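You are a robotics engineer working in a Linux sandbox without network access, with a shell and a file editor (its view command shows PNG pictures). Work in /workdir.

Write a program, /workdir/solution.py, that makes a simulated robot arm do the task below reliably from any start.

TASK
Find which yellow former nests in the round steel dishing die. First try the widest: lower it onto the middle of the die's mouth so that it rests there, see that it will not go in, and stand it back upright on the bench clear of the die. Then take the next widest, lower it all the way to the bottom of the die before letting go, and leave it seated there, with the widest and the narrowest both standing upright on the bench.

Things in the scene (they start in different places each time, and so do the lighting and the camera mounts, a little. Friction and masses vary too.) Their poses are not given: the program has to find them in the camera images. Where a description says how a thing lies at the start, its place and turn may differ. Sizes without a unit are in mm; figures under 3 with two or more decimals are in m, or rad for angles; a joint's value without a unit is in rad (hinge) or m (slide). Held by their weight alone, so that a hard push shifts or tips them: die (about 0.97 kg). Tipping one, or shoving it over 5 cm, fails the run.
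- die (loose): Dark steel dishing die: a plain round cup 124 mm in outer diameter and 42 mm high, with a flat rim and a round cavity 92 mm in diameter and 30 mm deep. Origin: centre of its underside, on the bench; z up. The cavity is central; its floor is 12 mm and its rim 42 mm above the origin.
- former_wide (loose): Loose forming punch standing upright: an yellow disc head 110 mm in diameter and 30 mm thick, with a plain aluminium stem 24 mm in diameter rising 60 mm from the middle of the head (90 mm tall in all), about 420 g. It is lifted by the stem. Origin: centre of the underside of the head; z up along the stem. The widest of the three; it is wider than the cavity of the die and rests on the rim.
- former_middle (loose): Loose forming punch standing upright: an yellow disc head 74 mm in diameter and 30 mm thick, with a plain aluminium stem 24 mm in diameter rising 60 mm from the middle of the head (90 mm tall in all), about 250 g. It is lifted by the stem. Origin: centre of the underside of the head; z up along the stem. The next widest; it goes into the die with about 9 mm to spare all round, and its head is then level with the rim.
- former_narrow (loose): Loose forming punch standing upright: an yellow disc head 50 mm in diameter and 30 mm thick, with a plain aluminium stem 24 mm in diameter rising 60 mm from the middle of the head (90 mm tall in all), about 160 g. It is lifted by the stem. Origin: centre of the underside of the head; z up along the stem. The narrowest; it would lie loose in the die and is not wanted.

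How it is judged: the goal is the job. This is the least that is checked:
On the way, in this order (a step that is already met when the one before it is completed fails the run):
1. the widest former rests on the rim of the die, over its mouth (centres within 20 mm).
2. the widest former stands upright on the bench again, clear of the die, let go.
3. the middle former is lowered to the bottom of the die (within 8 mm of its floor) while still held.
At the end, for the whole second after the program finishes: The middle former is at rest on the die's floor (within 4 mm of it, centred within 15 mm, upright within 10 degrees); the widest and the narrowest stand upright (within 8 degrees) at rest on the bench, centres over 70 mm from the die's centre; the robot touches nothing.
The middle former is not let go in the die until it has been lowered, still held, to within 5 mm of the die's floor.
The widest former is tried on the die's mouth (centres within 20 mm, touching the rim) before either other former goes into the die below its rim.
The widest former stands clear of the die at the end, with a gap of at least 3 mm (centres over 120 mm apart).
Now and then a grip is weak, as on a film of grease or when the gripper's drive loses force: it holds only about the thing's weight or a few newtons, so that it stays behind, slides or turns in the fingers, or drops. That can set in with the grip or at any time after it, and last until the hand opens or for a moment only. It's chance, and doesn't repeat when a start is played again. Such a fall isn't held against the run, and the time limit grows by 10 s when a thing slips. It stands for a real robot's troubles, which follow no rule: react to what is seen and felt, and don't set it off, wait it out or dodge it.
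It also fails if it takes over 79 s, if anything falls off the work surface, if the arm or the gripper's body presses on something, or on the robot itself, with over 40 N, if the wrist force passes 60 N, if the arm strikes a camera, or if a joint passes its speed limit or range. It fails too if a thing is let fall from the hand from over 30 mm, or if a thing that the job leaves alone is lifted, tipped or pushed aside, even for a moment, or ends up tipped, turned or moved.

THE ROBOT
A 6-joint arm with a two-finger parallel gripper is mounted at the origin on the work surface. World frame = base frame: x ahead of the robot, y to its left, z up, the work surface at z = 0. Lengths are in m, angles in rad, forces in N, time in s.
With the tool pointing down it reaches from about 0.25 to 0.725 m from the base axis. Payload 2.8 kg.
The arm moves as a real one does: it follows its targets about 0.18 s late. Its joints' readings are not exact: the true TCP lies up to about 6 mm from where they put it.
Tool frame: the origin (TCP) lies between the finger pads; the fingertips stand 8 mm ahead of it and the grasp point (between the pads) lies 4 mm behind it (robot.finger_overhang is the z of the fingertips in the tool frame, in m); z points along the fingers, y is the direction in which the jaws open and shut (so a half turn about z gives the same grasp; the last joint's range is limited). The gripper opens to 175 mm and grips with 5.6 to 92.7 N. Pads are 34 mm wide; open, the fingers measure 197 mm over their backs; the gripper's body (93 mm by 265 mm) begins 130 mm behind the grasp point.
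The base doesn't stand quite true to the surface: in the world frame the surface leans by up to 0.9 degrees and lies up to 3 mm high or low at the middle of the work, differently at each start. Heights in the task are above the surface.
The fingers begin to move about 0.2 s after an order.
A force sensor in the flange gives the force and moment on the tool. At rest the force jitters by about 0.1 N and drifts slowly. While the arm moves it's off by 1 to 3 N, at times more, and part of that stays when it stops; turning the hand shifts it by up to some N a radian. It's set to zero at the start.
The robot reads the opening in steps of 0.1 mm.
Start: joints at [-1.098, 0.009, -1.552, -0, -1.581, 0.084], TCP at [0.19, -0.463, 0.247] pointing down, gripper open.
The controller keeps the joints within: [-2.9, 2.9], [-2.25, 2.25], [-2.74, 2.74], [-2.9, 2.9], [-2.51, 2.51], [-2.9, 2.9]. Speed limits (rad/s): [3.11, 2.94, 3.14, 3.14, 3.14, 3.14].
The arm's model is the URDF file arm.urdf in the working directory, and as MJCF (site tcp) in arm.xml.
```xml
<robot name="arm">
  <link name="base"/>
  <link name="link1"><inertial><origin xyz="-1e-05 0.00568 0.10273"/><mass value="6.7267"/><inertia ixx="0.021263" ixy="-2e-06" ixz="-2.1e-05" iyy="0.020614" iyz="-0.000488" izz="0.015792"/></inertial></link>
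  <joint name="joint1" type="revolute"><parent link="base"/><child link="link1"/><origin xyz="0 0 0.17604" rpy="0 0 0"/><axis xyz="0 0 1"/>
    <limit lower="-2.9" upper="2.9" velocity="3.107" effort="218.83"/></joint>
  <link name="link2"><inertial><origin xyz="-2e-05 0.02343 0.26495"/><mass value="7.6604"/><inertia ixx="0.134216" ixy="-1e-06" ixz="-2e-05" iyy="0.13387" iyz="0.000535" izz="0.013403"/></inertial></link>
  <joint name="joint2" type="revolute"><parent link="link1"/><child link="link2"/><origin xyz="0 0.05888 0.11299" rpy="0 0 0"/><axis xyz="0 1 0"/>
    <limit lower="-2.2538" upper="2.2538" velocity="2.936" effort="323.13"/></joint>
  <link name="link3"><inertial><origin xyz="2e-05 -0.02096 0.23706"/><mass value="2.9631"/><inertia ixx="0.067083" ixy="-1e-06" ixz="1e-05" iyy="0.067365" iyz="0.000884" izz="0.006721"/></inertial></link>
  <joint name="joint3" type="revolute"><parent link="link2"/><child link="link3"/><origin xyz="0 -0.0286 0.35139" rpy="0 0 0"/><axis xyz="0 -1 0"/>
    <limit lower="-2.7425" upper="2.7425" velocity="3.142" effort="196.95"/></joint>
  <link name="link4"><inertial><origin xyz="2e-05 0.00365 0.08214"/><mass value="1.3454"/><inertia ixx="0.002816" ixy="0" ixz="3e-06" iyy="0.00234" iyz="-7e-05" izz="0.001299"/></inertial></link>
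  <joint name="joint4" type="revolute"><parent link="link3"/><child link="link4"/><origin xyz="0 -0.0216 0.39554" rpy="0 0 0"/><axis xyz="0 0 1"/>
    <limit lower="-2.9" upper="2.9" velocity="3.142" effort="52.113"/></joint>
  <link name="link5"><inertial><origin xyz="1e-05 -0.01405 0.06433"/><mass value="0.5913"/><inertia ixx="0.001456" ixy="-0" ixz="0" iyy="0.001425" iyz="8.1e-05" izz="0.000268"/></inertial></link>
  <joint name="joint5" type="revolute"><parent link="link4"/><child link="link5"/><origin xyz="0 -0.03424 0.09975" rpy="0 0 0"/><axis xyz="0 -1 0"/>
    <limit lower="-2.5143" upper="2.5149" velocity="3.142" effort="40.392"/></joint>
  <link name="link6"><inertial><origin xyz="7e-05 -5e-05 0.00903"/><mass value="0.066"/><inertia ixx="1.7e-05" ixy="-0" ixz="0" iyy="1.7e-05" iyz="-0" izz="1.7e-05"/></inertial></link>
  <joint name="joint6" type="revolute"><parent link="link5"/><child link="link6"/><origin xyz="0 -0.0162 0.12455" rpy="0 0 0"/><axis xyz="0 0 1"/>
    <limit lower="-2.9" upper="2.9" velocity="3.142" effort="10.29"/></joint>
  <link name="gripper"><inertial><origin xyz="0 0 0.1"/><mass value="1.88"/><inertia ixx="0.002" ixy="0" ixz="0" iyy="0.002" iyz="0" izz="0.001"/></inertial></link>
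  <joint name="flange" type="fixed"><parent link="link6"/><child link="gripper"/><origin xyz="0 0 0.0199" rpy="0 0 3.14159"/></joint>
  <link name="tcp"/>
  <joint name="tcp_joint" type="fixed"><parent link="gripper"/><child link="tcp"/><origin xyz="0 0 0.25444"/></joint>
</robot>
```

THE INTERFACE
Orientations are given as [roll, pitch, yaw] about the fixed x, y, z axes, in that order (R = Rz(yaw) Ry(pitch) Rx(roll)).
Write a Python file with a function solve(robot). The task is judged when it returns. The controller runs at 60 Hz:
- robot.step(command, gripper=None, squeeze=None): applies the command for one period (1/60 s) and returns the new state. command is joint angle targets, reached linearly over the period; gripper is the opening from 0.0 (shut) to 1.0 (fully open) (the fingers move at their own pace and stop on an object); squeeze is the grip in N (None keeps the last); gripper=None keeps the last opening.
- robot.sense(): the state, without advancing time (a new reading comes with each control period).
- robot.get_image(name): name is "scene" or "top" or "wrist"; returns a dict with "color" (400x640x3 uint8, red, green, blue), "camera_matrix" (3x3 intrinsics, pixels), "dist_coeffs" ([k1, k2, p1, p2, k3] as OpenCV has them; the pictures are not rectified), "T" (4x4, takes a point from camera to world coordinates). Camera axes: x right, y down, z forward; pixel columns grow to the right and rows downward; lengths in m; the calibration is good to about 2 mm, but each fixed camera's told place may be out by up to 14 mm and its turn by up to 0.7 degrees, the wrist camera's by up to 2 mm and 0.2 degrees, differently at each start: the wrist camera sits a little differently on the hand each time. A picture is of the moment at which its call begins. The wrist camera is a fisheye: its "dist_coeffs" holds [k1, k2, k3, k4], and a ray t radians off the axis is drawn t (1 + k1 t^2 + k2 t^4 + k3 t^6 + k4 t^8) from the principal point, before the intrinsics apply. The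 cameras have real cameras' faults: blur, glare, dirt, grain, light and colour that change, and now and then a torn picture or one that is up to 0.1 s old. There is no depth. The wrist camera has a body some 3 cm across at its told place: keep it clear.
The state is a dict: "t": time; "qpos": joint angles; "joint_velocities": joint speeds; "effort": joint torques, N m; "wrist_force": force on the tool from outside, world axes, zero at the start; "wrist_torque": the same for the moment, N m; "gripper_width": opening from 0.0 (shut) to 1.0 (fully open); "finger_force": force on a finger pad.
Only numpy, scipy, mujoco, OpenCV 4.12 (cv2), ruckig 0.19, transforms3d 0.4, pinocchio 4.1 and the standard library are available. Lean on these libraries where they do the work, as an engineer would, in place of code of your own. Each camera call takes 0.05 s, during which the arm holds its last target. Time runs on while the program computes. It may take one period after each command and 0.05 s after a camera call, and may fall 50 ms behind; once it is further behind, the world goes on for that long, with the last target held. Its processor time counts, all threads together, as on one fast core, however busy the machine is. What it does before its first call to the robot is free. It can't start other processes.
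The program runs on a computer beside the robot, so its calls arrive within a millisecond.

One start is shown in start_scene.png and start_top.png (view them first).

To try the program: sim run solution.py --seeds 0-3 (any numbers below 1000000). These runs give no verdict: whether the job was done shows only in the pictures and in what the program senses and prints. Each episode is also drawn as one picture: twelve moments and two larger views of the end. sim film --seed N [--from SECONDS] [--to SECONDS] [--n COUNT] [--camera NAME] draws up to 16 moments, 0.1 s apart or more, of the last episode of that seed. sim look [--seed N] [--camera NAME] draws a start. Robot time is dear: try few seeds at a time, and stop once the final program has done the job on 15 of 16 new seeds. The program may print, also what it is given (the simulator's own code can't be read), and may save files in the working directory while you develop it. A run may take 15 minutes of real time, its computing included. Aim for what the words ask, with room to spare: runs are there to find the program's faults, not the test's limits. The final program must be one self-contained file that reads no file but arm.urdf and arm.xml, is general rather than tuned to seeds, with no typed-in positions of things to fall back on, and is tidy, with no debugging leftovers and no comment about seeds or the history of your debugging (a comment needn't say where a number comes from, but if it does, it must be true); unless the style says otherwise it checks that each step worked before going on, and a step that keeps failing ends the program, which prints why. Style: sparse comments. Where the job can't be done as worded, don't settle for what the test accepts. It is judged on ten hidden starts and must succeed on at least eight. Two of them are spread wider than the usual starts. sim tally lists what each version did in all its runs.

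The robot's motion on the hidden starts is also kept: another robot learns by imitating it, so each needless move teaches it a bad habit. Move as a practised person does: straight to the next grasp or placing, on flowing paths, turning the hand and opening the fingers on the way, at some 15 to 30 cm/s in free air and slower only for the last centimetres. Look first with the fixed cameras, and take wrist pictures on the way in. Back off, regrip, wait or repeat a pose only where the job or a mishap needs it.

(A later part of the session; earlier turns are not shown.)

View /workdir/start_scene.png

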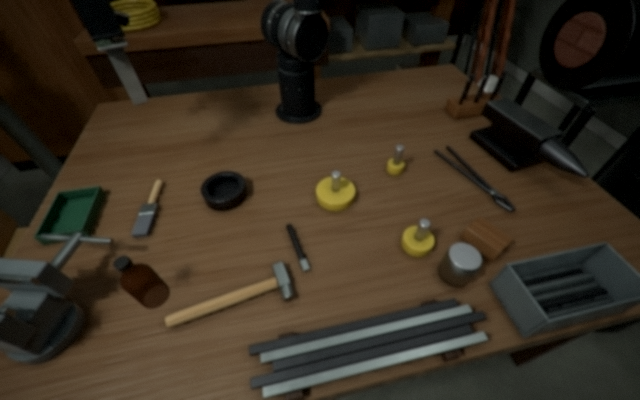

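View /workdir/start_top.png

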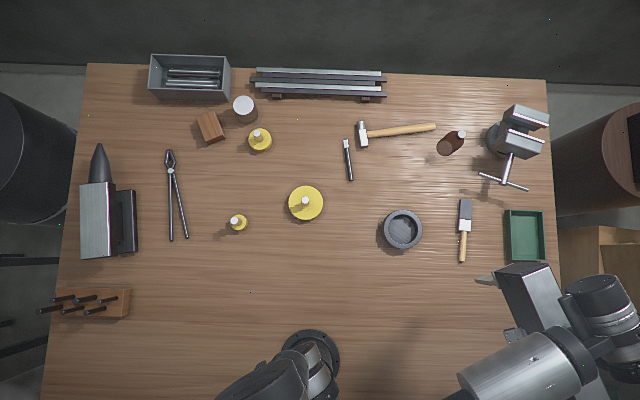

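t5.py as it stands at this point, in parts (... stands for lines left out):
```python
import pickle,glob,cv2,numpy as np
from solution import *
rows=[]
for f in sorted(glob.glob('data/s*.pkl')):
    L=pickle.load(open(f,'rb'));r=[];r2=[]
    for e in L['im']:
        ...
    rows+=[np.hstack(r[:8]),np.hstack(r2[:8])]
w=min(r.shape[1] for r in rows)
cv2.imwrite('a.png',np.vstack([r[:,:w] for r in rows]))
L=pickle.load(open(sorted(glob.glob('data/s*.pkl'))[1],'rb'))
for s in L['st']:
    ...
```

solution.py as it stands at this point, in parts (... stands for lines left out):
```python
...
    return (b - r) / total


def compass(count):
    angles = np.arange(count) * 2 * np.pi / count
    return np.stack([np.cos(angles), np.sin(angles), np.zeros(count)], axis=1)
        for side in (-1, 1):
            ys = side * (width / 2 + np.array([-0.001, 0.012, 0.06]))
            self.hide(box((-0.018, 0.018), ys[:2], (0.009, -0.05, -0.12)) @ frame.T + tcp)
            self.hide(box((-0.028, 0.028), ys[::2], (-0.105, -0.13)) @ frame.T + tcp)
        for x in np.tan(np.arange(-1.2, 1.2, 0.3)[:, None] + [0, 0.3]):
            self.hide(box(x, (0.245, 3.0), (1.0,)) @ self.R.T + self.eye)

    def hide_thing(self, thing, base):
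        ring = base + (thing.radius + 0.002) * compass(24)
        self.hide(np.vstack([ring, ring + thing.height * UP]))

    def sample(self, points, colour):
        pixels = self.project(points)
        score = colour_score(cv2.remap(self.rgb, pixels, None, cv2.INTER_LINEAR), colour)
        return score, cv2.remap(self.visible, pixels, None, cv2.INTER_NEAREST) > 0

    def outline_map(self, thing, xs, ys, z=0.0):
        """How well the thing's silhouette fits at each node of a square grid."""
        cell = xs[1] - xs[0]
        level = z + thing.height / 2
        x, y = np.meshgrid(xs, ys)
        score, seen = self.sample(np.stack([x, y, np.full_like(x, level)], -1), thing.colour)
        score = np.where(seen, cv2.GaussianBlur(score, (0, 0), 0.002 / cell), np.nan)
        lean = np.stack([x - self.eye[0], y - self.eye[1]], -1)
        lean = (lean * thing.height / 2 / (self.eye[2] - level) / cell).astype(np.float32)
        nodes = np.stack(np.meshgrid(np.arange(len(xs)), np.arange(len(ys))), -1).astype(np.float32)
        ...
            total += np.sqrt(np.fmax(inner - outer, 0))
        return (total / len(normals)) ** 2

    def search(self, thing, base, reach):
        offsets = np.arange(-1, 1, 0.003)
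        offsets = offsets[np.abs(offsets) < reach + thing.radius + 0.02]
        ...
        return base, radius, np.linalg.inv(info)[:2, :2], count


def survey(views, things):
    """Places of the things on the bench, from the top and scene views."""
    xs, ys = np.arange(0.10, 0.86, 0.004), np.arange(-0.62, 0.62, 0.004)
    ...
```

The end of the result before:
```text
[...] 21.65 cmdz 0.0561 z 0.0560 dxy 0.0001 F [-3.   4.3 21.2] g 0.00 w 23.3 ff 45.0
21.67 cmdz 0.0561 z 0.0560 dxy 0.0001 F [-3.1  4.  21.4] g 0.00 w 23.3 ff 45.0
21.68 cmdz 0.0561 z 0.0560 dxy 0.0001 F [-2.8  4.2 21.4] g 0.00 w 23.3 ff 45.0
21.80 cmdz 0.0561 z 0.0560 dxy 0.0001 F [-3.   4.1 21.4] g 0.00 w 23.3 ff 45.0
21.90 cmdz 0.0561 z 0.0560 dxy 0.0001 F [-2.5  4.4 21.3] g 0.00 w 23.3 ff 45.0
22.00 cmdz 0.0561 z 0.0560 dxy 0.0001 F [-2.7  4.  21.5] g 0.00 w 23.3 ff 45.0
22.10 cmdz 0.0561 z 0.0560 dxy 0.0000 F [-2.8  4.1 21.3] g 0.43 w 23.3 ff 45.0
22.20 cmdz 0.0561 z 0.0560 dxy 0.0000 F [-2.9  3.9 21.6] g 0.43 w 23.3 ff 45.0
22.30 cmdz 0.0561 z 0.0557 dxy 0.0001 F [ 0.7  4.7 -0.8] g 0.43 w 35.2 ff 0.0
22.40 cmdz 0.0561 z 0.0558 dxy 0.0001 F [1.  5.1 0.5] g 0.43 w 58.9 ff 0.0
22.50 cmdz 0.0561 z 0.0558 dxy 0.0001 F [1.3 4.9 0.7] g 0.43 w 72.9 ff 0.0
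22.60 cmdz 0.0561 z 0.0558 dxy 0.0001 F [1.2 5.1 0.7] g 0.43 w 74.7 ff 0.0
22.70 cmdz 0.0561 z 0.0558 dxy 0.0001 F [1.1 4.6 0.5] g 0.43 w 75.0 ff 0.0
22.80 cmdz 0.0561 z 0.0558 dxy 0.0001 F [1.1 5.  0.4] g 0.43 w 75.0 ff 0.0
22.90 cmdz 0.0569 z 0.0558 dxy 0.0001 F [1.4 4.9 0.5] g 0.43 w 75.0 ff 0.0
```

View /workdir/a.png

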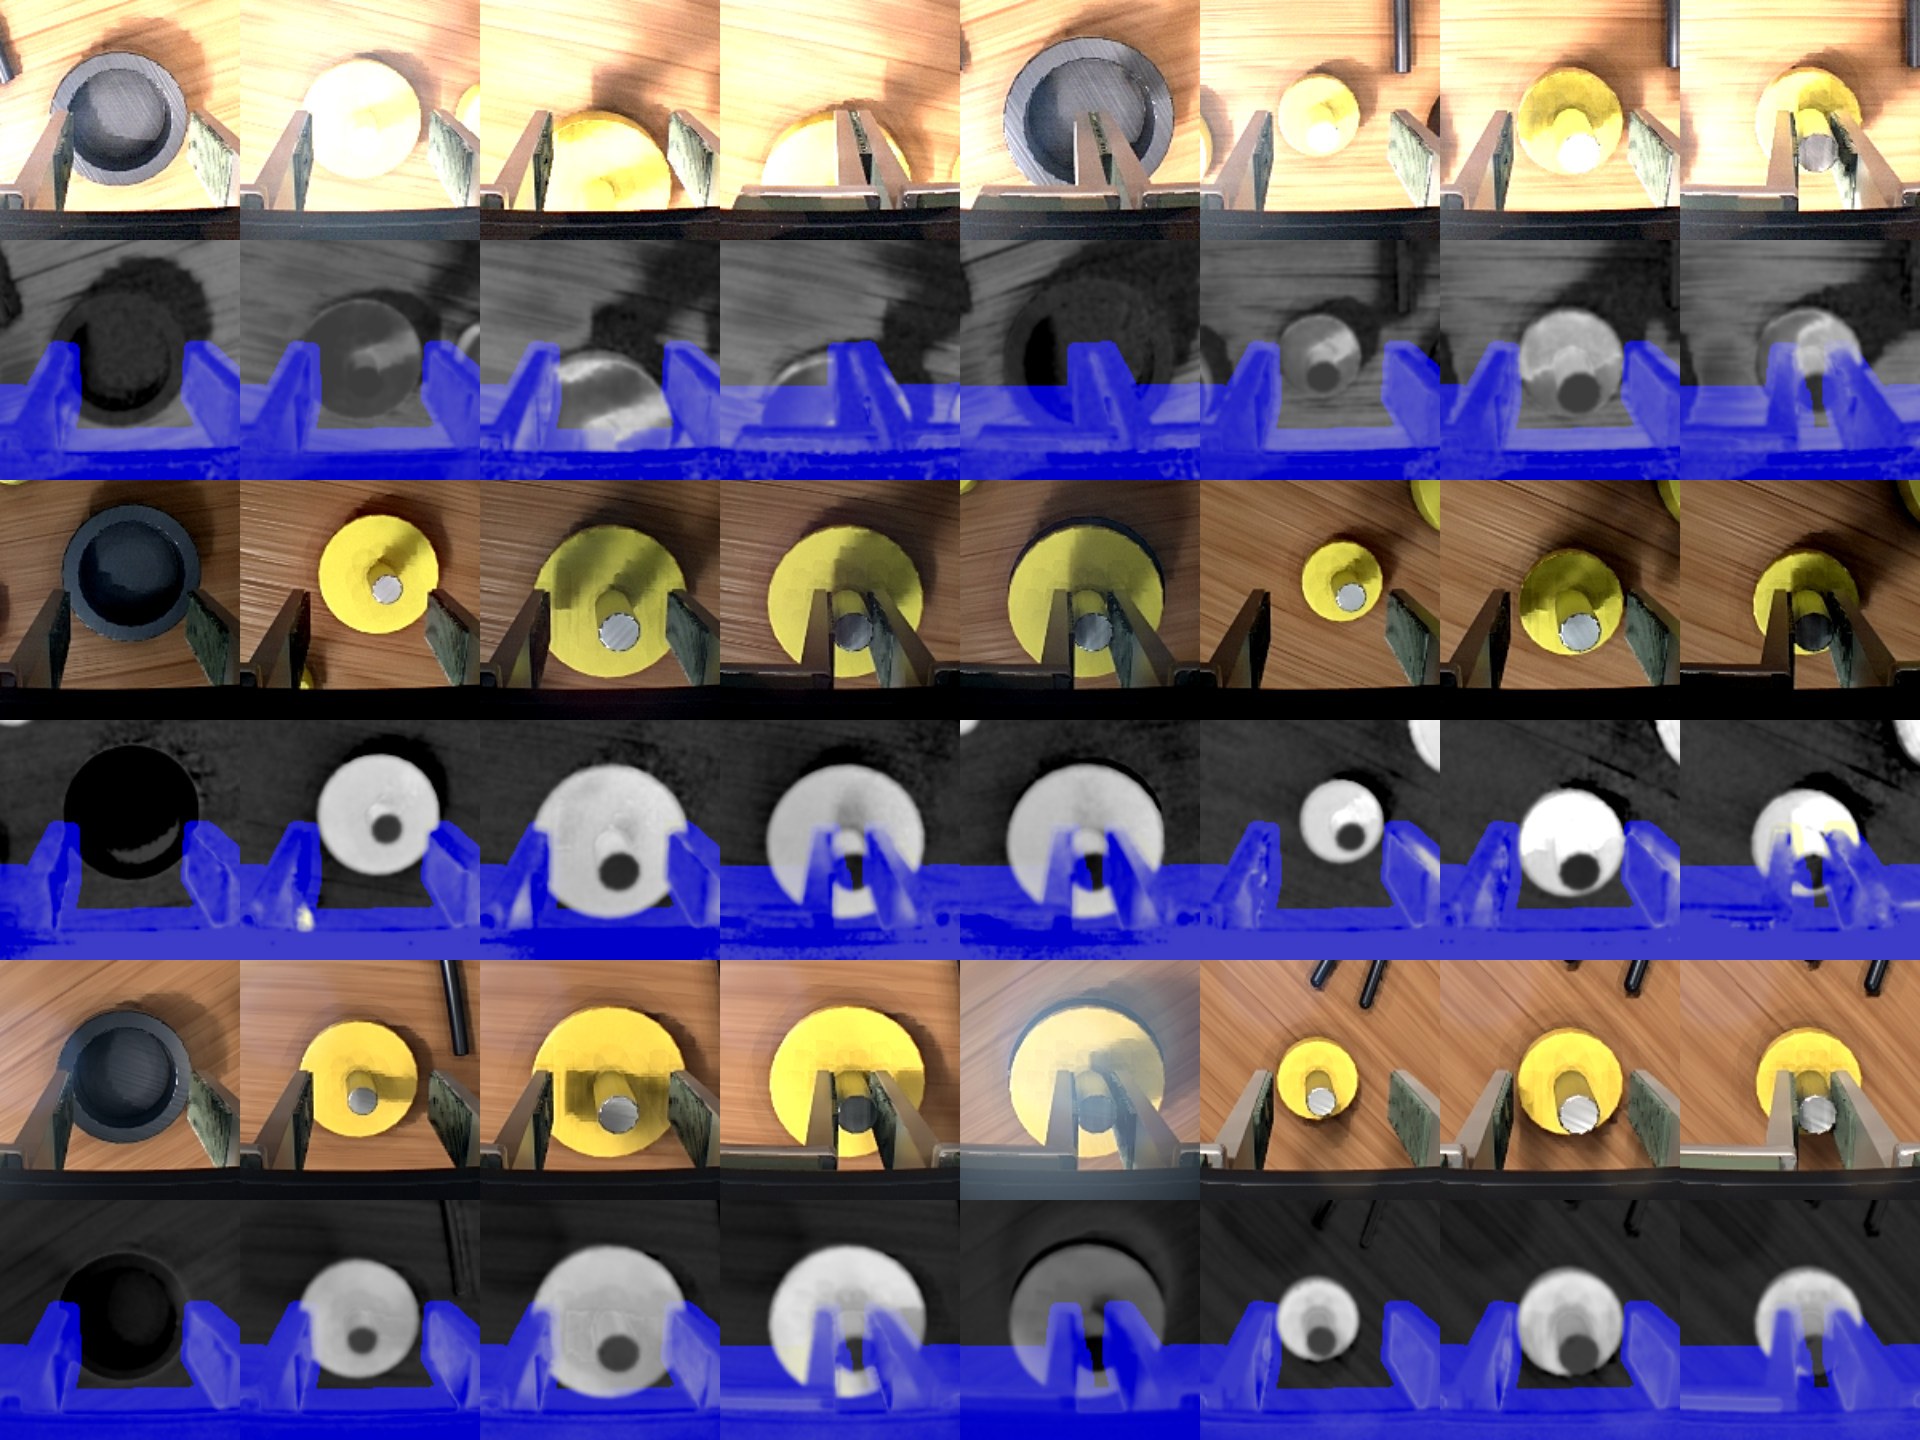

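```bash
cd /workdir; python - <<'E'
s=open('solution.py').read()
a=s.index('    def search(');b=s.index('def survey')
s=s[:a]+'''    def silhouette(self, thing, base, normals):
        rim = base + thing.radius * normals
        rim[((self.eye - rim) * normals).sum(1) < 0, 2] += thing.height
        return rim

    def search(self, thing, base, reach):
        """The place within reach of base where the silhouette lies best on colour edges."""
        normals = compass(40)
        rim = self.silhouette(thing, base, normals)
        steps = np.arange(-reach, reach + 1e-6, 0.0015)
        shifts = box(steps, steps, (0.0,))
        shifts = shifts[np.linalg.norm(shifts, axis=1) <= reach]
        (inner, seen_in), (outer, seen_out) = (
            self.sample((rim + gap * normals) + shifts[:, None]) for gap in (-0.002, 0.002))
        seen = seen_in & seen_out
        support = np.minimum(colour_change(inner, outer), 0.08) * seen
        return base + shifts[(support.sum(1) / (seen.sum(1) + 8)).argmax()]

    def fit(self, thing, base, slack=0.012):
        """Fit the silhouette to edges near base. Returns the base and its covariance, or None."""
        normals = compass(72)
        rows = np.arange(len(normals))
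        start, base = base, base.copy()
        prior = np.diag([1.0, 1.0, slack ** -2])
        for span in (0.006, 0.004):
            steps = np.arange(-span - 0.0025, span + 0.0026, 0.0005)
            rim = self.silhouette(thing, base, normals)
            sight = rim - self.eye
            design = normals - UP * ((normals * sight).sum(1) / sight[:, 2])[:, None]
            rgb, seen = self.sample(rim[:, None] + steps[:, None] * normals[:, None])
            seen = seen[:, :-10] & seen[:, 10:]
            change = colour_change(rgb[:, :-10], rgb[:, 10:]) * seen
            slope = np.linalg.norm(rgb[:, 3:-7] - rgb[:, 7:-3], axis=-1)
            crest = (slope[:, 1:-1] >= slope[:, :-2]) & (slope[:, 1:-1] > slope[:, 2:])
            strength = crest * change[:, 1:-1] * np.sqrt(slope[:, 1:-1])
            peak = strength.argmax(1) + 1
            before, at, after = (slope[rows, peak + k] for k in (-1, 0, 1))
            good = (strength.max(1) > 0) & (change[rows, peak] > 0.025)
            edge = steps[5:-5][peak] + 0.00025 * (after - before) / np.maximum(2 * at - before - after, 1e-3)
            shift = np.zeros(3)
            for scale in (0.004, 0.002, 0.0015, 0.001, 0.001):
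                weight = good / (1 + ((edge - design @ shift) / scale) ** 2) ** 2 / 0.0012 ** 2
                info = design.T @ (weight[:, None] * design) + prior
                shift = np.linalg.solve(info, design.T @ (weight * edge) + prior @ (start - base))
            base += shift
        count = (good & (np.abs(edge - design @ shift) < 0.001)).sum()
        self.dbg = (count, seen.all(1).sum())
        if count < max(16, 0.55 * seen.all(1).sum()):
            return None
        return base, np.linalg.inv(info)


'''+s[b:]
s=s.replace('''    def sample(self, points, colour):
        pixels = self.project(points)
        score = colour_score(cv2.remap(self.rgb, pixels, None, cv2.INTER_LINEAR), colour)
        return score, cv2.remap(self.visible, pixels, None, cv2.INTER_NEAREST) > 0
''','''    def sample(self, points):
        pixels = self.project(points)
        return (cv2.remap(self.rgb, pixels, None, cv2.INTER_LINEAR),
                cv2.remap(self.visible, pixels, None, cv2.INTER_NEAREST) > 0)
''').replace('''        score, seen = self.sample(np.stack([x, y, np.full_like(x, level)], -1), thing.colour)
        score = np.where(seen, cv2.GaussianBlur(score, (0, 0), 0.002 / cell), np.nan)
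''','''        rgb, seen = self.sample(np.stack([x, y, np.full_like(x, level)], -1))
        score = np.where(seen, cv2.GaussianBlur(colour_score(rgb, thing.colour), (0, 0), 0.5), np.nan)
''').replace('''def compass(''','''def colour_change(a, b):
    """Difference of two colours, in which shading counts for little."""
    sum_a, sum_b = a.sum(-1) + 30, b.sum(-1) + 30
    tint = (a + 10) / sum_a[..., None] - (b + 10) / sum_b[..., None]
    return np.linalg.norm(tint, axis=-1) + 0.04 * np.abs(np.log(sum_a / sum_b))


def compass(''').replace("(-0.028, 0.028), ys[::2], (-0.105, -0.13)","(-0.02, 0.02), ys[::2], (-0.11, -0.13)").replace("(0.245, 3.0)","(0.25, 3.0)")
open('solution.py','w').write(s)
E
cat > t6.py <<'E'
import pickle,glob,cv2,numpy as np,time
from solution import *
np.set_printoptions(precision=1,suppress=True,linewidth=200)
TR=[((.5583,-.1752),(.556,.128),(.5797,-.004)),((.5634,-.1),(.5313,.0913),(.39,.1643)),((.4004,-.2495),(.6048,.0427),(.3348,.3455))]
rng=np.random.default_rng(0)
for f,tr in zip(sorted(glob.glob('data/s*.pkl')),TR):
    L=pickle.load(open(f,'rb'));T=np.array([s['t'] for s in L['st']]);X=np.array([s['tcp'] for s in L['st']]);V=np.gradient(X,T,axis=0)
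    print(f)
    for e in L['im']:
        t0=time.process_time()
        v=View(e['im'],True);w=e['s']['gripper_width']*.175;v.hide_hand(e['tcp'],e['R'],w);t=e['s']['t'];vel=V[np.abs(T-t).argmin()]
        s='%5.2f %-4s v%s'%(t,e['tag'],vel*100);held=None
        if .02<w<.03:
            held=WIDE if t<22 else MIDDLE;b=e['tcp']-GRASP_Z*UP;r=v.fit(held,b);s+=' HELD %s %s'%(r and (r[0]-b)@e['R']*1e3,np.array(v.dbg));v.hide_thing(held,b)
        for th,p in zip((DIE,WIDE,MIDDLE),tr):
            p=np.r_[p,0]
            if th==held or np.linalg.norm((p-e['tcp'])[:2])>(.25 if th==DIE else .15) or(held and th!=DIE):continue
            b=v.search(th,p+np.r_[rng.uniform(-.015,.015,2),0],.03);r=v.fit(th,b)
            s+=' | %s d%3.0f %s %s'%(th.name[:3],np.linalg.norm((p-e['tcp'])[:2])*1e3,r and (r[0]-p)*1e3,np.array(v.dbg))
        if '|' in s or held:print(s,'%.0fms'%((time.process_time()-t0)*1e3))
E
python t6.py
```

```text
data/s1799224290921.pkl
 1.63 a    v[29.6 21.1 -8. ] | die d216 [ 3.2  3.8 -7.1] [47 72] 15ms
 1.88 a    v[26.6 18.8 -6.6] | die d132 [ 0.9  1.8 -4.8] [46 72] 13ms
 2.13 a    v[19.5 13.9 -4.8] | die d 64 [-1.2  2.6 -7.6] [48 62] 13ms
 2.38 a    v[10.9  6.8 -2.7] | die d 22 [-1.6  1.8 -6.9] [44 60] 13ms
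 2.63 a    v[ 2.9  1.8 -0.7] | die d 15 [-1.7  1.7 -6.5] [40 47] 12ms
 3.18 see  v[ 0.   0.1 -0.1] | die d 16 [ -6.4   0.7 -16.8] [39 39] 12ms
 3.43 a    v[ 0.2  0.4 -0. ] | die d 16 [-1.8  1.5 -7.1] [34 39] 13ms
 3.68 a    v[-0.4  4.8 -1. ] | die d 15 [ -4.4   0.8 -12.5] [28 40] 13ms
 3.93 a    v[-0.  11.7  0.3] | die d 20 [ -6.6  -0.9 -16. ] [38 50] 12ms
 4.18 a    v[-0.  18.4 -0.2] | die d 53 [ -3.5  -0.7 -11.4] [40 57] | mid d120 [ 0.6  4.4 -5.4] [53 64] 23ms
 4.43 a    v[ 0.  22.8 -0.1] | die d102 None [15 52] | mid d 71 [ 0.   3.5 -6. ] [46 52] 23ms
 4.68 a    v[ 0.  23.9 -0. ] | die d159 [ -3.5  -3.3 -10.2] [34 45] | wid d146 [-3.2  0.1  2.4] [43 46] | mid d 15 [-0.3 -0.1 -6.2] [51 63] 34ms
 4.93 a    v[-0.5 21.2  0.4] | die d214 [ -3.   -6.5 -12.2] [38 48] | wid d 91 [-3.6 -0.4  1. ] [45 47] | mid d 43 [ 1.6  0.9 -0.3] [48 60] 34ms
 5.18 a    v[ 1.  15.4 -0.3] | wid d 47 [-3.8 -1.3  0.5] [52 59] | mid d 88 [-0.3 -0.3 -2.3] [36 49] 24ms
 5.43 a    v[-0.2  8.1 -0.1] | wid d 22 [-3.7 -2.4 -2.3] [45 54] | mid d117 [ -1.5 -10.5   0.4] [25 44] 23ms
 5.68 a    v[-0.1  2.1  0.1] | wid d 16 [-4.3 -2.6 -3.9] [48 50] | mid d130 None [21 45] 24ms
 6.23 see  v[-0.   0.1 -0. ] | wid d 16 [-4.3 -2.4 -3.8] [48 49] | mid d132 None [19 46] 23ms
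 6.48 d    v[-0.2 -0.  -0.7] | wid d 16 [-4.3 -2.3 -3.7] [47 49] | mid d132 None [21 45] 23ms
 6.73 d    v[ 3.8  1.  -6.6] | wid d 19 [-4.1 -2.2 -2.2] [39 42] | mid d133 None [18 42] 24ms
 6.98 d    v[  5.   -0.7 -12.5] | wid d 29 [ -6.8  -6.4 -13.8] [23 25] | mid d133 [ -1.1  -6.3 -12.6] [26 37] 23ms
 7.23 d    v[  3.3  -0.6 -11.3] | wid d 39 [-3.8 -2.2 -0.4] [16 19] | mid d132 [ -1.4  -6.2 -10.6] [23 27] 24ms
 7.48 d    v[ 2.4  0.2 -2.7] | wid d 45 None [15 16] | mid d132 None [14 20] 23ms
 7.83 see  v[ 0.1  0.  -0.1] | wid d 48 None [15 16] | mid d133 None [13 13] 23ms
 9.08 held v[-0. -0. -0.] | wid d 48 None [11 13] | mid d133 [-1.  -4.8 -7.3] [27 29] 24ms
 9.33 h    v[0.6 0.2 0.5] | wid d 48 None [10 13] | mid d133 [-0.9 -5.2 -7.9] [26 30] 23ms
 9.58 h    v[-0.5 -0.2  9.9] | wid d 48 None [15 13] | mid d133 [-0.9 -3.9 -5.7] [28 32] 22ms
 9.83 h    v[-0.6 -0.2 16.2] | wid d 48 None [12 15] | mid d133 [ -5.2 -13.1  -0.5] [19 34] 22ms
10.08 h    v[-0.6 -0.2 13.5] | wid d 48 [-8.6 -2.7  0.8] [19 19] | mid d133 [-1.1 -2.  -5. ] [33 48] 22ms
10.33 h    v[-0.4 -0.1  4.5] | wid d 48 [-8.3 -2.9  0.4] [19 27] | mid d133 None [24 49] 23ms
10.58 h    v[-0.1 -0.4  0.3] | wid d 48 [-9.  -2.7 -3.3] [20 28] | mid d133 None [20 48] 23ms
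10.83 h    v[-1.1 -4.6  0.1] | wid d 49 [-9.8 -1.7 -7.1] [19 28] | mid d129 None [23 50] 23ms
11.08 h    v[ -1.4 -11.2  -0.4] | wid d 50 [ -9.4   0.5 -13.3] [22 34] | mid d110 [-0.7 -1.3 -6.2] [52 67] 22ms
11.33 h    v[ -2.5 -17.8  -0.2] | die d247 None [18 40] | wid d 71 [-4.1 -0.2 -0.5] [34 41] | mid d 75 [ 0.2 -0.3 -4.2] [33 52] 32ms
11.58 h    v[ -3.3 -22.1  -0.1] | die d198 [ -4.6  -4.8 -12.7] [46 55] | wid d112 [-3.2 -0.3  2.8] [50 55] | mid d 26 [0.9 1.6 4. ] [29 45] 33ms
11.83 h    v[ -3.5 -23.2  -0. ] | die d142 [ -7.9 -10.3 -12.9] [39 59] | mid d 31 [ 2.1 -6.3  3.9] [38 58] 23ms
12.08 h    v[ -3.2 -20.6   0. ] | die d 88 [-3.1 -0.6 -9.8] [50 59] | mid d 85 [ 0.5  3.6 -5.5] [63 72] 23ms
12.33 h    v[ -1.5 -14.8   0.5] | die d 43 [-3.1  0.9 -6.1] [35 52] | mid d129 None [39 72] 22ms
12.58 h    v[-0.9 -8.  -0.3] | die d 15 [-2.3  1.1 -8.6] [38 57] 12ms
12.83 h    v[-0.6 -1.9  0. ] | die d  3 [-1.8  1.4 -8.3] [38 58] 12ms
13.08 h    v[-0.1 -0.1 -0.3] | die d  1 [-2.   1.4 -9.1] [36 58] 12ms
13.33 h    v[-0.1 -0.1 -8.2] | die d  1 [-1.7  1.6 -8.4] [37 58] 12ms
13.58 h    v[ 0.4 -0.1 -9.6] | die d  0 [-1.8  1.2 -8.1] [38 56] 12ms
13.83 h    v[ 0.3 -0.1 -3.8] | die d  0 [-2.1  1.1 -6.9] [36 53] 12ms
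18.22 rest v[ 0. -0.  0.] | die d  0 [-1.6  0.4 -5. ] [28 48] 12ms
18.47 h    v[-0.6  0.2  0.5] | die d  1 [-1.1 -0.1 -4.9] [32 49] 13ms
18.72 h    v[-0.1  0.   8.3] | die d  1 [-1.7  0.6 -5.5] [29 50] 13ms
18.97 h    v[-0.5  0.1 13.3] | die d  0 [-1.9  1.  -6.7] [36 52] 13ms
19.22 h    v[-0.5  0.1 11.1] | die d  0 [-1.9  1.2 -8.8] [35 57] 12ms
19.47 h    v[-0.4  0.1  3.7] | die d  0 [-1.6  1.5 -8.2] [40 57] 12ms
26.65 a    v[-0.7 -0.1  0.8] | wid d 48 [-13.9  28.6   2.7] [21 31] | mid d133 [ 0.1  0.1 -2.3] [23 26] 23ms
26.90 a    v[ 0.9 -4.4  1.6] | wid d 48 [-14.   28.9   2.5] [23 33] | mid d131 [2.6 4.4 4.4] [16 26] 23ms
27.15 a    v[ -1.5 -10.2  -0.4] | wid d 51 [-9.2 29.   1.4] [33 47] | mid d112 [ 0.5  0.8 -1.7] [19 23] 22ms
27.40 a    v[ -0.6 -13.1  -0.1] | wid d 67 [-9.1 29.1  2.9] [39 38] | mid d 84 [-0.   0.4  0.1] [37 40] 21ms
27.65 a    v[ -0.7 -13.1  -0.1] | die d224 [ -3.8  -6.5 -11.7] [28 36] | wid d 94 None [16 38] | mid d 53 [-1.6 -0.1 -8.3] [38 47] 30ms
27.90 a    v[-0.6 -9.7 -0.1] | die d195 [ -3.3  -6.7 -13.5] [29 37] | wid d119 [-14.4  36.4   2.7] [21 37] | mid d 27 [ 0.   0.7 -4.9] [58 60] 31ms
28.15 a    v[-0.3 -4.4 -0. ] | die d178 [ -3.2  -4.9 -11.1] [31 38] | wid d136 None [16 40] | mid d 17 [-0.1  0.8 -5. ] [61 66] 33ms
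28.80 see  v[-0.  -0.1  0. ] | die d172 [ -3.4  -3.9 -10. ] [28 37] | wid d142 None [16 40] | mid d 17 [-0.3  0.7 -6.4] [49 61] 32ms
29.05 d    v[ 0.1  0.  -0.8] | die d171 [ -3.2  -4.3 -10.9] [29 37] | wid d142 [-9.3 31.2 -0.3] [43 43] | mid d 17 [-0.3  0.7 -6.8] [49 61] 32ms
29.30 d    v[-1.1 -0.1 -7.2] | die d171 [-3.8 -3.1 -9. ] [27 37] | wid d141 None [17 41] | mid d 16 [-1.   0.5 -7.6] [48 61] 33ms
29.55 d    v[ -1.6   0.6 -11.3] | die d170 [ -3.4  -5.5 -11.6] [28 37] | wid d140 None [18 41] | mid d 11 [-0.   0.3 -5.3] [51 60] 32ms
29.80 d    v[ -1.8   0.9 -11.1] | die d172 [ -2.8  -5.7 -10.2] [32 38] | wid d137 None [19 40] | mid d  5 [ 0.3 -0.  -4.7] [58 60] 33ms
30.05 d    v[-0.4  0.3 -3.6] | die d172 [ -2.7  -7.  -11.7] [35 38] | wid d134 None [18 41] | mid d  1 [ 0.2 -0.4 -5.3] [50 51] 34ms
30.40 see  v[-0.1  0.  -0.1] | die d173 [ -2.8  -6.5 -11. ] [34 39] | wid d134 [-8.8 30.1  0.4] [34 41] | mid d  0 [ 0.3 -0.5 -5.3] [45 50] 32ms
31.65 held v[0. 0. 0.] HELD [ 0.5 -0.6  1.8] [26 34] | die d173 [ -2.8  -5.8 -10. ] [38 44] 12ms
31.90 h    v[-0. -0.  0.] HELD [ 0.5 -0.6  1.7] [26 34] | die d173 [-2.8 -5.6 -9.7] [38 44] 13ms
32.15 h    v[ 0.4  0.  10.5] HELD [ 0.2 -0.6  3.4] [29 35] | die d172 [ -3.1  -5.5 -10. ] [40 46] 13ms
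32.40 h    v[-0.5 -0.  16.3] HELD [ 0.6 -0.6  2.7] [38 36] | die d173 [ -3.   -4.8 -10.2] [42 51] 12ms
32.65 h    v[-0.6 -0.  13.5] HELD [-2.1  0.9 -4.2] [21 25] | die d173 [ -3.6  -3.5 -10. ] [40 53] 13ms
32.90 h    v[-0.5 -0.   4.5] HELD [-1.6  1.4 -5.7] [18 26] | die d173 None [25 53] 12ms
33.15 h    v[-0.1 -0.   0.3] HELD [-3.2  2.8 14. ] [17 28] | die d173 None [21 53] 12ms
33.40 h    v[ 0.1 -2.4  0.5] HELD [-1.7  1.4 -4.4] [17 26] | die d172 None [26 53] 13ms
33.65 h    v[-1.1 -6.8 -0.2] HELD [-1.8  1.  -4.5] [20 27] | die d160 None [18 53] 13ms
33.90 h    v[ -1.5 -10.1  -0.2] HELD [-1.2  1.3 -9.2] [20 24] | die d140 [ -4.1  -2.4 -11.2] [55 63] 13ms
34.15 h    v[ -1.6 -12.4  -0. ] HELD [ 0.3 -0.9  3.6] [26 35] | die d112 [ -3.9  -1.1 -10.4] [42 54] 13ms
34.40 h    v[ -1.9 -12.9   0. ] HELD [-1.9  1.  -4.9] [20 25] | die d 80 [-3.2  0.2 -8.6] [31 46] 14ms
34.65 h    v[ -0.8 -11.6  -0.2] HELD [ 0.5 -0.9  3.5] [27 35] | die d 50 [-2.6  1.  -7.4] [31 42] 13ms
34.90 h    v[-0.7 -8.4 -0. ] HELD [ 0.5 -0.9  3.7] [32 35] | die d 25 [-0.9  0.  -6.5] [28 40] 13ms
35.15 h    v[-0.9 -4.4  0.1] HELD [ 0.8 -0.8  2.8] [34 35] | die d  8 [-0.6  0.5 -4.1] [27 39] 13ms
35.40 h    v[-0.3 -1.2  0. ] HELD [ 0.2 -0.8  6. ] [36 35] | die d  1 [ -0.2   0.8 -10.3] [29 39] 13ms
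35.65 h    v[-0.  -0.1 -0.1] HELD [ 0.2 -0.7  7.3] [36 35] | die d  0 [-0.2  0.7 -9.4] [30 39] 13ms
data/s1799224293082.pkl
 1.63 a    v[27.1 29.1 -9.8] | die d243 [ 2.6  2.6 -6.5] [50 72] 13ms
 1.88 a    v[25.6 25.1 -6.6] | die d151 None [37 72] 13ms
 2.13 a    v[18.7 18.5 -4.8] | die d 76 [-1.2  1.7 -8.6] [55 64] 14ms
 2.38 a    v[10.6  9.4 -2.7] | die d 28 [-2.3  1.  -7.5] [51 63] 13ms
 2.63 a    v[ 2.8  2.5 -0.7] | die d 12 [-2.8  0.5 -9.1] [45 56] 15ms
 3.18 see  v[ 0.   0.1 -0.1] | die d 11 [-2.9  0.6 -9.1] [36 53] 13ms
 3.43 a    v[0.1 0.3 0. ] | die d 11 [-3.   0.5 -9.4] [37 54] 13ms
 3.68 a    v[-0.1  2.9 -0.6] | die d 13 [-3.   0.4 -9.8] [38 54] 13ms
 3.93 a    v[-1.3  7.3  0.3] | die d 25 [ -3.5  -0.2 -11.5] [41 58] 13ms
 4.18 a    v[-2.  11.6 -0.1] | die d 48 [ -4.   -1.5 -12.3] [38 61] | wid d147 [-0.5  2.8 -7.1] [41 42] 22ms
 4.43 a    v[-2.4 14.3 -0.2] | die d 79 [ -3.9  -1.6 -10.3] [46 59] | wid d115 [-0.8  2.  -7.9] [34 44] 25ms
 4.68 a    v[-2.5 15.  -0.1] | die d116 [-4.4 -1.8 -9.5] [46 55] | wid d 79 [ -2.    2.1 -10.6] [42 56] 25ms
 4.93 a    v[-2.2 13.3 -0.1] | die d151 [ -4.1  -2.9 -10. ] [46 58] | wid d 44 [-1.3  0.3 -7.5] [58 60] 26ms
 5.18 a    v[-1.6  9.7 -0. ] | die d180 [ -3.8  -3.7 -10.3] [58 69] | wid d 15 [-1.2 -0.4 -8. ] [59 60] 23ms
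 5.43 a    v[-0.9  5.1 -0. ] | die d198 [ -3.7  -4.1 -10.2] [58 65] | wid d  7 [-1.6 -0.9 -8.6] [60 58] 25ms
 5.68 a    v[-0.3  1.4  0. ] | die d206 [ -4.   -4.7 -10.7] [50 62] | wid d 13 [-1.6 -1.3 -8.7] [59 59] | mid d148 None [5 3] 35ms
 6.23 see  v[-0.   0.1 -0. ] | die d208 [ -3.9  -4.8 -10.8] [51 62] | wid d 15 [-1.6 -1.2 -8.6] [56 59] | mid d147 None [6 4] 37ms
 6.48 d    v[ 0.7  0.2 -0. ] | die d208 [ -3.5  -4.4 -10.3] [49 62] | wid d 15 [-1.6 -1.2 -8.6] [56 59] | mid d147 None [4 4] 33ms
 6.73 d    v[ 0.1 -0.2 -8.1] | die d208 [ -3.9  -4.8 -10.7] [50 58] | wid d 14 [-1.7 -1.3 -8.7] [55 57] | mid d148 None [5 2] 37ms
 6.98 d    v[  1.7  -2.3 -12.3] | die d203 [ -3.5  -5.1 -10.7] [45 56] | wid d 10 [-1.5 -1.6 -8.2] [51 52] 24ms
 7.23 d    v[  1.5  -1.6 -10.3] | die d198 [ -3.4  -5.2 -10.1] [44 54] | wid d  4 [-1.2 -1.6 -7.3] [48 43] 26ms
 7.48 d    v[ 0.7 -0.6 -3.4] | die d195 [-3.1 -5.1 -9.7] [46 52] | wid d  1 [-1.4 -1.8 -7.8] [36 33] 24ms
 7.83 see  v[-0.  -0.  -0.1] | die d194 [-3.2 -5.4 -9.8] [46 50] | wid d  0 [-1.3 -2.1 -8. ] [32 30] 25ms
 9.08 held v[ 0.  0. -0.] HELD [-2.2 -2.   6.5] [39 43] | die d194 [-3.  -5.3 -9.8] [45 50] 14ms
 9.33 h    v[-0. -0. -0.] HELD [-2.1 -2.   6.5] [38 43] | die d194 [-3.2 -5.2 -9.6] [45 51] 14ms
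 9.58 h    v[ 0.6  0.1 10.7] HELD [-2.5 -1.9  6.3] [37 43] | die d194 [ -3.   -5.2 -10. ] [45 54] 14ms
 9.83 h    v[-0.6 -0.1 16.3] HELD [-2.1 -2.1  6.9] [35 44] | die d194 [ -3.4  -4.9 -10.3] [48 58] 14ms
10.08 h    v[-0.7 -0.2 13.6] HELD [-2.2 -2.2  7.5] [34 43] | die d194 [ -3.9  -4.5 -10.8] [49 61] 14ms
10.33 h    v[-0.5 -0.1  4.5] HELD [-2.6 -2.2  7.2] [38 43] | die d194 [ -4.2  -4.2 -11.2] [57 72] 15ms
10.58 h    v[-0.1 -0.1  0.3] HELD [-2.7 -2.1  7.4] [39 43] | die d194 [ -4.   -3.9 -10.6] [55 72] 14ms
10.83 h    v[ 0.6 -2.9  0.1] HELD [-2.7 -2.2  7.2] [38 43] | die d191 [ -4.1  -3.8 -10.7] [58 72] 15ms
11.08 h    v[ 1.3 -7.2  0.3] HELD [-2.8 -2.2  7.4] [37 43] | die d179 [ -4.2  -3.7 -11.2] [54 72] 15ms
11.33 h    v[  2.1 -11.2   0.7] HELD [-2.5 -2.2  6.9] [38 43] | die d157 [ -3.9  -2.8 -10.4] [47 63] 15ms
11.58 h    v[  2.3 -14.   -0.5] HELD [-2.1 -2.1  6.1] [36 43] | die d126 [ -4.4  -3.3 -12.5] [41 55] 15ms
11.83 h    v[  2.6 -14.6   0.1] HELD [-2.4 -2.   6.1] [35 44] | die d 90 [ -4.3  -2.6 -12.5] [35 46] 15ms
12.08 h    v[  2.2 -12.9   0.1] HELD [-1.9 -2.   6.1] [35 43] | die d 56 [ -4.7  -2.2 -14.1] [23 35] 15ms
12.33 h    v[ 1.6 -9.4  0.1] HELD [-1.8 -2.   6.3] [36 44] | die d 28 [ -2.5  -5.1 -11.6] [19 24] 15ms
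12.58 h    v[ 0.9 -5.   0.1] HELD [-2.1 -2.1  7.1] [40 43] | die d  9 None [14  2] 15ms
12.83 h    v[ 0.2 -1.3  0. ] HELD [-2.  -2.1  7.3] [38 43] | die d  2 None [9 0] 15ms
13.08 h    v[-0.1 -0.1 -0.2] HELD [-1.9 -2.1  7.3] [36 43] | die d  0 None [9 0] 14ms
13.33 h    v[-0.  -0.  -8.2] HELD [-1.9 -2.1  7.2] [38 43] | die d  1 None [7 0] 15ms
13.58 h    v[ 0.5 -0.1 -9.6] HELD [-2.  -2.1  7.1] [40 44] | die d  0 None [4 0] 14ms
13.83 h    v[ 0.4 -0.  -3.8] HELD [-1.9 -2.1  7.1] [39 44] | die d  0 None [5 0] 15ms
16.25 rest v[0. 0. 0.] HELD [-1.7 -2.   6.9] [39 44] | die d  0 None [4 0] 15ms
16.50 h    v[-0.  0. -0.] HELD [-1.6 -2.   6.9] [38 44] | die d  0 None [7 7] 15ms
16.75 h    v[-0.7  0.1  5.7] HELD [-2.  -2.1  7. ] [38 44] | die d  2 None [4 0] 15ms
17.00 h    v[-0.3  0.  10.6] HELD [-1.9 -2.1  7.2] [39 44] | die d  0 None [3 1] 15ms
17.25 h    v[-0.5  0.1  8.4] HELD [-1.9 -2.1  7.2] [37 43] | die d  0 None [3 0] 15ms
17.50 h    v[-0.3  0.   2.8] HELD [-2.  -2.1  7.3] [38 43] | die d  0 None [7 0] 15ms
23.82 a    v[-0.9 -0.2  0.5] | die d194 [ -4.1  -4.3 -10.8] [47 61] | wid d  0 [-2.4  2.6 -9.4] [61 58] 23ms
24.07 a    v[-5.9  2.7 -0.7] | die d198 [ -3.8  -4.5 -10.9] [51 63] | wid d  5 [-2.2  2.7 -8.9] [62 58] 26ms
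24.32 a    v[-10.9   6.3  -0.4] | die d213 [-3.3 -4.2 -9.9] [59 72] | wid d 28 [-1.8  2.7 -7.8] [67 66] | mid d131 None [8 5] 34ms
24.57 a    v[-14.6   8.7  -0.4] | die d240 [ -3.2  -5.  -10.6] [64 72] | wid d 63 [-1.8  2.2 -8.3] [67 66] | mid d 96 None [10 12] 38ms
24.82 a    v[-14.2   8.9  -0.4] | wid d104 [-1.8  1.4 -9.6] [67 72] | mid d 55 [ -3.   -0.6 -12.5] [39 42] 24ms
25.07 a    v[-11.4   6.1  -0.4] | wid d141 None [36 72] | mid d 22 [-10.6  -2.1 -24.3] [41 58] 26ms
25.32 a    v[-5.1  2.7 -0.2] | mid d 12 [ -2.   -1.8 -11.7] [52 72] 13ms
25.97 see  v[-0.1  0.1  0. ] | mid d 17 [ -2.3  -2.7 -13.8] [51 66] 13ms
26.22 d    v[-0.6 -0.4 -0.7] | mid d 17 [ -2.4  -2.8 -14.4] [52 66] 13ms
26.47 d    v[ 1.2 -0.5 -6.9] | mid d 17 [ -2.5  -2.8 -14.1] [50 64] 14ms
26.72 d    v[  1.5  -2.4 -12.5] | mid d 11 [ -2.1  -2.4 -12. ] [47 63] 13ms
26.97 d    v[  1.3  -1.7 -10.3] | mid d  5 [ -0.4  -2.  -11.4] [54 57] 14ms
27.22 d    v[ 0.6 -0.5 -3.4] | mid d  1 [-0.8 -1.4 -7.7] [42 51] 13ms
27.57 see  v[-0.  -0.  -0.1] | mid d  0 [-1.  -1.7 -8.5] [40 51] 14ms
28.82 held v[-0.  0. -0.] HELD [-1.6 -0.4 -9.2] [21 32] 4ms
29.07 h    v[-0. -0.  0.] HELD [-1.6 -0.4 -8. ] [20 32] 3ms
29.32 h    v[ 0.6  0.3 10.7] HELD [-1.6 -0.8 -1.5] [21 34] 4ms
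29.57 h    v[-0.4 -0.2 16.1] HELD [-0.9 -0.9 -2.1] [19 34] 3ms
29.82 h    v[-0.4 -0.2 13.7] HELD [-0.6 -1.6  3.9] [26 35] 3ms
30.07 h    v[-0.5 -0.3  4.5] HELD [-1.  -1.7  4.9] [27 35] 3ms
30.32 h    v[ 0.1 -0.3  0.4] HELD [-1.  -1.7  4. ] [24 35] 3ms
30.57 h    v[ 2.8 -3.9  1.1] HELD [-1.  -1.8  4.9] [27 35] 3ms
30.82 h    v[  6.1 -10.   -0.4] HELD [-1.5 -1.7  5.9] [26 33] 4ms
31.07 h    v[ 10.4 -15.3   0.3] HELD [-1.5 -2.   6.1] [27 33] 3ms
31.32 h    v[ 13.  -19.1   0.4] HELD [-1.8 -0.8  0.1] [20 34] | die d206 [-2.6 -2.2 -8.1] [62 72] 14ms
31.57 h    v[ 13.5 -20.1   0.5] HELD [-1.2 -1.8  5.1] [31 35] | die d148 None [39 72] 14ms
31.82 h    v[ 12.8 -18.    0.5] HELD [-3.  -1.3  2.9] [21 34] | die d 91 [ -3.4  -2.1 -11.7] [43 59] 14ms
32.07 h    v[  8.7 -13.2   0.3] HELD [-2.9 -0.9 -3.8] [23 33] | die d 44 [-2.5  0.7 -6.1] [31 47] 15ms
32.32 h    v[ 4.6 -6.6  0.3] HELD [-1.2 -1.9  6. ] [26 36] | die d 15 [-2.4  0.8 -5.4] [26 41] 14ms
32.57 h    v[ 1.2 -1.7  0.1] HELD [-1.2 -2.   6. ] [27 36] | die d  2 [-1.5  0.3 -8.3] [24 39] 15ms
32.82 h    v[-0.1 -0.1 -0.3] HELD [-1.2 -2.   6.1] [24 36] | die d  0 [-1.7  1.1 -9. ] [25 38] 15ms
data/s1799224293765.pkl
 1.13 a    v[13.3 12.  -6.3] | die d242 [ 0.6  1.6 -4.9] [34 49] 12ms
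 1.38 a    v[16.6 14.9 -7.8] | die d193 None [25 55] 11ms
 1.63 a    v[17.4 15.6 -7.9] | die d138 [-1.4 -1.6 -1.7] [35 52] 11ms
 1.88 a    v[15.5 14.  -7.1] | die d 84 None [22 57] 11ms
 2.13 a    v[11.4 10.3 -5.2] | die d 41 [ -2.3   2.5 -11.8] [45 60] 12ms
 2.38 a    v[ 5.2  5.6 -4.2] | die d 16 [ -3.1   2.8 -12.4] [51 57] 12ms
 2.63 a    v[ 2.1  1.1 -0.2] | die d 12 [ -3.6   2.6 -12.7] [42 48] 12ms
 3.18 see  v[ 0.1  0.  -0. ] | die d 13 [ -3.9   2.5 -13.3] [44 47] 12ms
 3.43 a    v[ 0.3  0.4 -0. ] | die d 13 [ -4.    2.4 -13.4] [41 47] 12ms
 3.68 a    v[3.2 4.4 0. ] | die d 15 [ -4.1   2.3 -13.5] [39 43] 11ms
 3.93 a    v[ 8.1 11.   0.1] | die d 32 [ -6.4   1.8 -16.1] [36 48] 12ms
 4.18 a    v[12.8 17.3  0.2] | die d 72 None [21 43] 12ms
 4.43 a    v[16.4 21.5  0.4] | die d130 None [ 9 24] 12ms
 4.68 a    v[16.6 22.8  0.5] | die d198 None [13 15] 12ms
 4.93 a    v[14.7 20.3  0.5] | wid d 96 [ 0.2  3.4 -7.9] [57 63] 12ms
 5.18 a    v[10.8 14.9  0.4] | wid d 45 [-0.4  1.1 -5.2] [58 61] 12ms
 5.43 a    v[5.2 7.4 0.4] | wid d 19 [-1.4  0.7 -7.7] [48 56] 12ms
 5.68 a    v[1.4 1.9 0.2] | wid d 18 [ -2.3   0.2 -10.1] [44 57] 12ms
 6.23 see  v[-0.   0.1 -0.1] | wid d 19 [-2.   0.3 -9.4] [47 54] 12ms
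 6.48 d    v[-0.   0.1 -0.1] | wid d 19 [-2.   0.3 -9.1] [47 53] 12ms
 6.73 d    v[-1.8  0.1 -8.6] | wid d 18 [-1.7  0.3 -8.5] [47 51] 12ms
 6.98 d    v[ -2.1   0.5 -11.8] | wid d 12 [-2.3 -0.  -9.6] [39 45] 12ms
 7.23 d    v[-1.6  0.5 -9.4] | wid d  5 [-1.5  0.  -7.9] [31 34] 12ms
 7.48 d    v[-0.8  0.1 -4.2] | wid d  1 [-1.5 -0.4 -9.1] [28 30] 12ms
 7.83 see  v[-0.1 -0.  -0.2] | wid d  0 [-1.3 -0.3 -7.7] [27 29] 12ms
 9.08 held v[0. 0. 0.] HELD [-1.4 -0.9  6.6] [39 44] 3ms
 9.33 h    v[0. 0. 0.] HELD [-1.5 -0.9  6.8] [40 44] 3ms
 9.58 h    v[ 0.3  0.  10.4] HELD [-1.9 -0.6  6.7] [40 44] 3ms
 9.83 h    v[-0.5 -0.1 16.4] HELD [-1.3 -0.7  6.9] [37 44] 3ms
10.08 h    v[-0.7 -0.1 13.5] HELD [-1.2 -0.8  6.9] [38 44] 3ms
10.33 h    v[-0.5 -0.1  4.5] HELD [-1.1 -0.8  6.9] [37 44] 3ms
10.58 h    v[-0.2 -0.   0.5] HELD [-1.3 -0.8  6.9] [36 44] 3ms
10.83 h    v[-4.6 -4.9 -0.8] HELD [-1.2 -0.9  6.7] [36 44] 3ms
11.08 h    v[ -7.4 -11.3  -0.4] HELD [-1.3 -0.9  6.3] [36 44] 3ms
11.33 h    v[-12.  -17.3  -0.4] HELD [-1.2 -0.9  6.7] [35 44] 3ms
11.58 h    v[-15.  -21.5  -0.3] HELD [-1.3 -1.   6.6] [38 44] | die d232 None [ 9 15] 13ms
11.83 h    v[-15.7 -22.6  -0.3] HELD [-1.6 -0.8  6.2] [36 43] | die d166 [-14.5  -7.3   6.1] [19 31] 14ms
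12.08 h    v[-13.9 -20.1  -0.2] HELD [-1.8 -0.8  6.5] [37 44] | die d103 None [15 30] 13ms
12.33 h    v[-10.3 -14.6  -0.1] HELD [-1.6 -0.8  5.6] [37 44] | die d 51 [-0.3  2.4 -3. ] [17 26] 13ms
12.58 h    v[-5.4 -7.6 -0.3] HELD [-1.6 -0.8  6.6] [40 44] | die d 17 None [6 0] 13ms
12.83 h    v[-1.4 -2.  -0. ] HELD [-1.4 -0.9  7.2] [38 44] | die d  3 None [4 0] 13ms
13.08 h    v[-0.2 -0.1 -0.8] HELD [-1.5 -0.9  7.9] [39 44] | die d  1 None [7 0] 13ms
13.33 h    v[ 0.5 -0.3 -7. ] HELD [-1.4 -0.9  7.5] [37 44] | die d  1 None [6 6] 13ms
13.58 h    v[  0.3  -0.2 -10. ] HELD [-1.3 -0.9  7.2] [39 44] | die d  0 None [ 6 11] 13ms
13.83 h    v[ 0.3 -0.2 -3.8] HELD [-1.8 -0.8  7.3] [37 44] | die d  0 None [4 7] 13ms
16.47 rest v[0. 0. 0.] HELD [-2.  -0.8  6.9] [37 44] | die d  0 None [ 2 25] 13ms
16.72 h    v[-0. -0.  0.] HELD [-2.  -0.8  6.9] [39 44] | die d  0 None [ 5 16] 13ms
16.97 h    v[-0.3  0.2  6.6] HELD [-2.1 -0.6  7.1] [39 44] | die d  2 None [4 0] 13ms
17.22 h    v[-0.3  0.2 10.8] HELD [-1.6 -0.7  7.2] [38 44] | die d  0 None [4 2] 13ms
17.47 h    v[-0.5  0.2  8.7] HELD [-1.6 -0.8  7.4] [37 44] | die d  0 None [3 0] 13ms
17.72 h    v[-0.3  0.2  2.9] HELD [-1.7 -0.9  8. ] [38 44] | die d  0 None [4 0] 14ms
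24.03 a    v[-0.7  0.5  0.9] | wid d  0 [-1.5  1.5 -8.4] [57 57] 12ms
24.28 a    v[-10.2   9.8  -0.9] | wid d 14 [-1.3  1.4 -8.2] [60 59] 12ms
24.53 a    v[-18.1  22.4  -0.4] | wid d 63 [-1.3  0.7 -7.2] [63 64] 12ms
24.78 a    v[-24.8  30.9  -0.4] | wid d146 [ -0.7  -3.1 -11.2] [55 72] 12ms
25.28 a    v[-18.8  23.   -0.2] | mid d 77 [ -6.8   3.1 -19.8] [30 42] 12ms
25.53 a    v[-9.2  9.9 -0. ] | mid d 28 [ -1.5  -1.1 -11. ] [37 53] 12ms
26.18 see  v[-0.1  0.2  0. ] | mid d 20 [ -1.9  -2.3 -13.3] [43 61] 12ms
26.43 d    v[ 0.4  0.7 -0. ] | mid d 20 [ -1.2  -1.5 -10.7] [48 61] 12ms
26.68 d    v[-1.8 -1.3 -8. ] | mid d 19 [ -2.   -2.3 -14.2] [46 61] 12ms
26.93 d    v[ -2.3  -1.2 -12.4] | mid d 13 [-0.6 -1.3 -9. ] [49 61] 12ms
27.18 d    v[ -1.8  -0.9 -10.4] | mid d  5 [-0.2 -1.5 -8.9] [52 60] 12ms
27.43 d    v[-0.5 -0.2 -3.5] | mid d  1 [ 0.  -1.2 -7.7] [51 52] 12ms
27.78 see  v[-0.  -0.  -0.1] | mid d  0 [ 0.  -1.3 -8. ] [45 51] 12ms
29.03 held v[0. 0. 0.] HELD [-0.8 -0.1  7.6] [32 33] 3ms
29.28 h    v[-0. -0. -0.] HELD [-0.8 -0.1  7.7] [32 33] 3ms
29.53 h    v[ 0.5  0.6 10.8] HELD [-1.1 -0.   7.8] [34 33] 3ms
29.78 h    v[-0.3 -0.4 16.2] HELD [-0.5 -0.1  7.3] [36 33] 3ms
30.03 h    v[-0.4 -0.5 13.6] HELD [-0.4 -0.1  7.1] [36 33] 3ms
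30.28 h    v[-0.3 -0.4  4.5] HELD [-0.4 -0.1  7.1] [36 33] 3ms
30.53 h    v[-0.1 -0.2  0.7] HELD [-0.5 -0.1  7.1] [36 33] 3ms
30.78 h    v[  0.8 -10.1  -0.9] HELD [-0.3 -0.1  6.9] [35 33] 3ms
31.03 h    v[  2.7 -22.5  -0.3] HELD [-0.4 -0.3  6.8] [36 34] 3ms
31.28 h    v[  4.2 -35.3  -0.3] HELD [-0.5 -0.2  6.9] [32 34] 3ms
31.53 h    v[  5.6 -43.8  -0.1] HELD [-0.4 -0.3  5.8] [33 34] 3ms
31.78 h    v[  3.5 -46.1  -0.5] HELD [-0.5 -0.4  7.1] [30 34] 3ms
32.03 h    v[  5.  -40.4   0.6] HELD [-1.7 -0.7  7.8] [26 34] | die d174 [ -5.   -3.9 -14.9] [46 72] 13ms
32.28 h    v[  3.4 -29.8   0.5] HELD [-0.6 -0.5  5. ] [30 35] | die d 87 [ -3.9  -1.3 -12.7] [43 57] 13ms
32.53 h    v[  1.8 -16.1   0.2] HELD [-0.2 -0.5  4.1] [30 34] | die d 31 [ -3.1   1.  -12.8] [28 43] 13ms
32.78 h    v[ 1.4 -4.3 -0.1] HELD [-0.2 -0.4  4.6] [30 35] | die d  5 [-2.7  1.  -8.3] [32 39] 13ms
33.03 h    v[ 0.5 -0.4 -0.4] HELD [-0.1 -0.4  4.6] [32 35] | die d  1 [ -3.    2.4 -17.2] [33 38] 13ms
```

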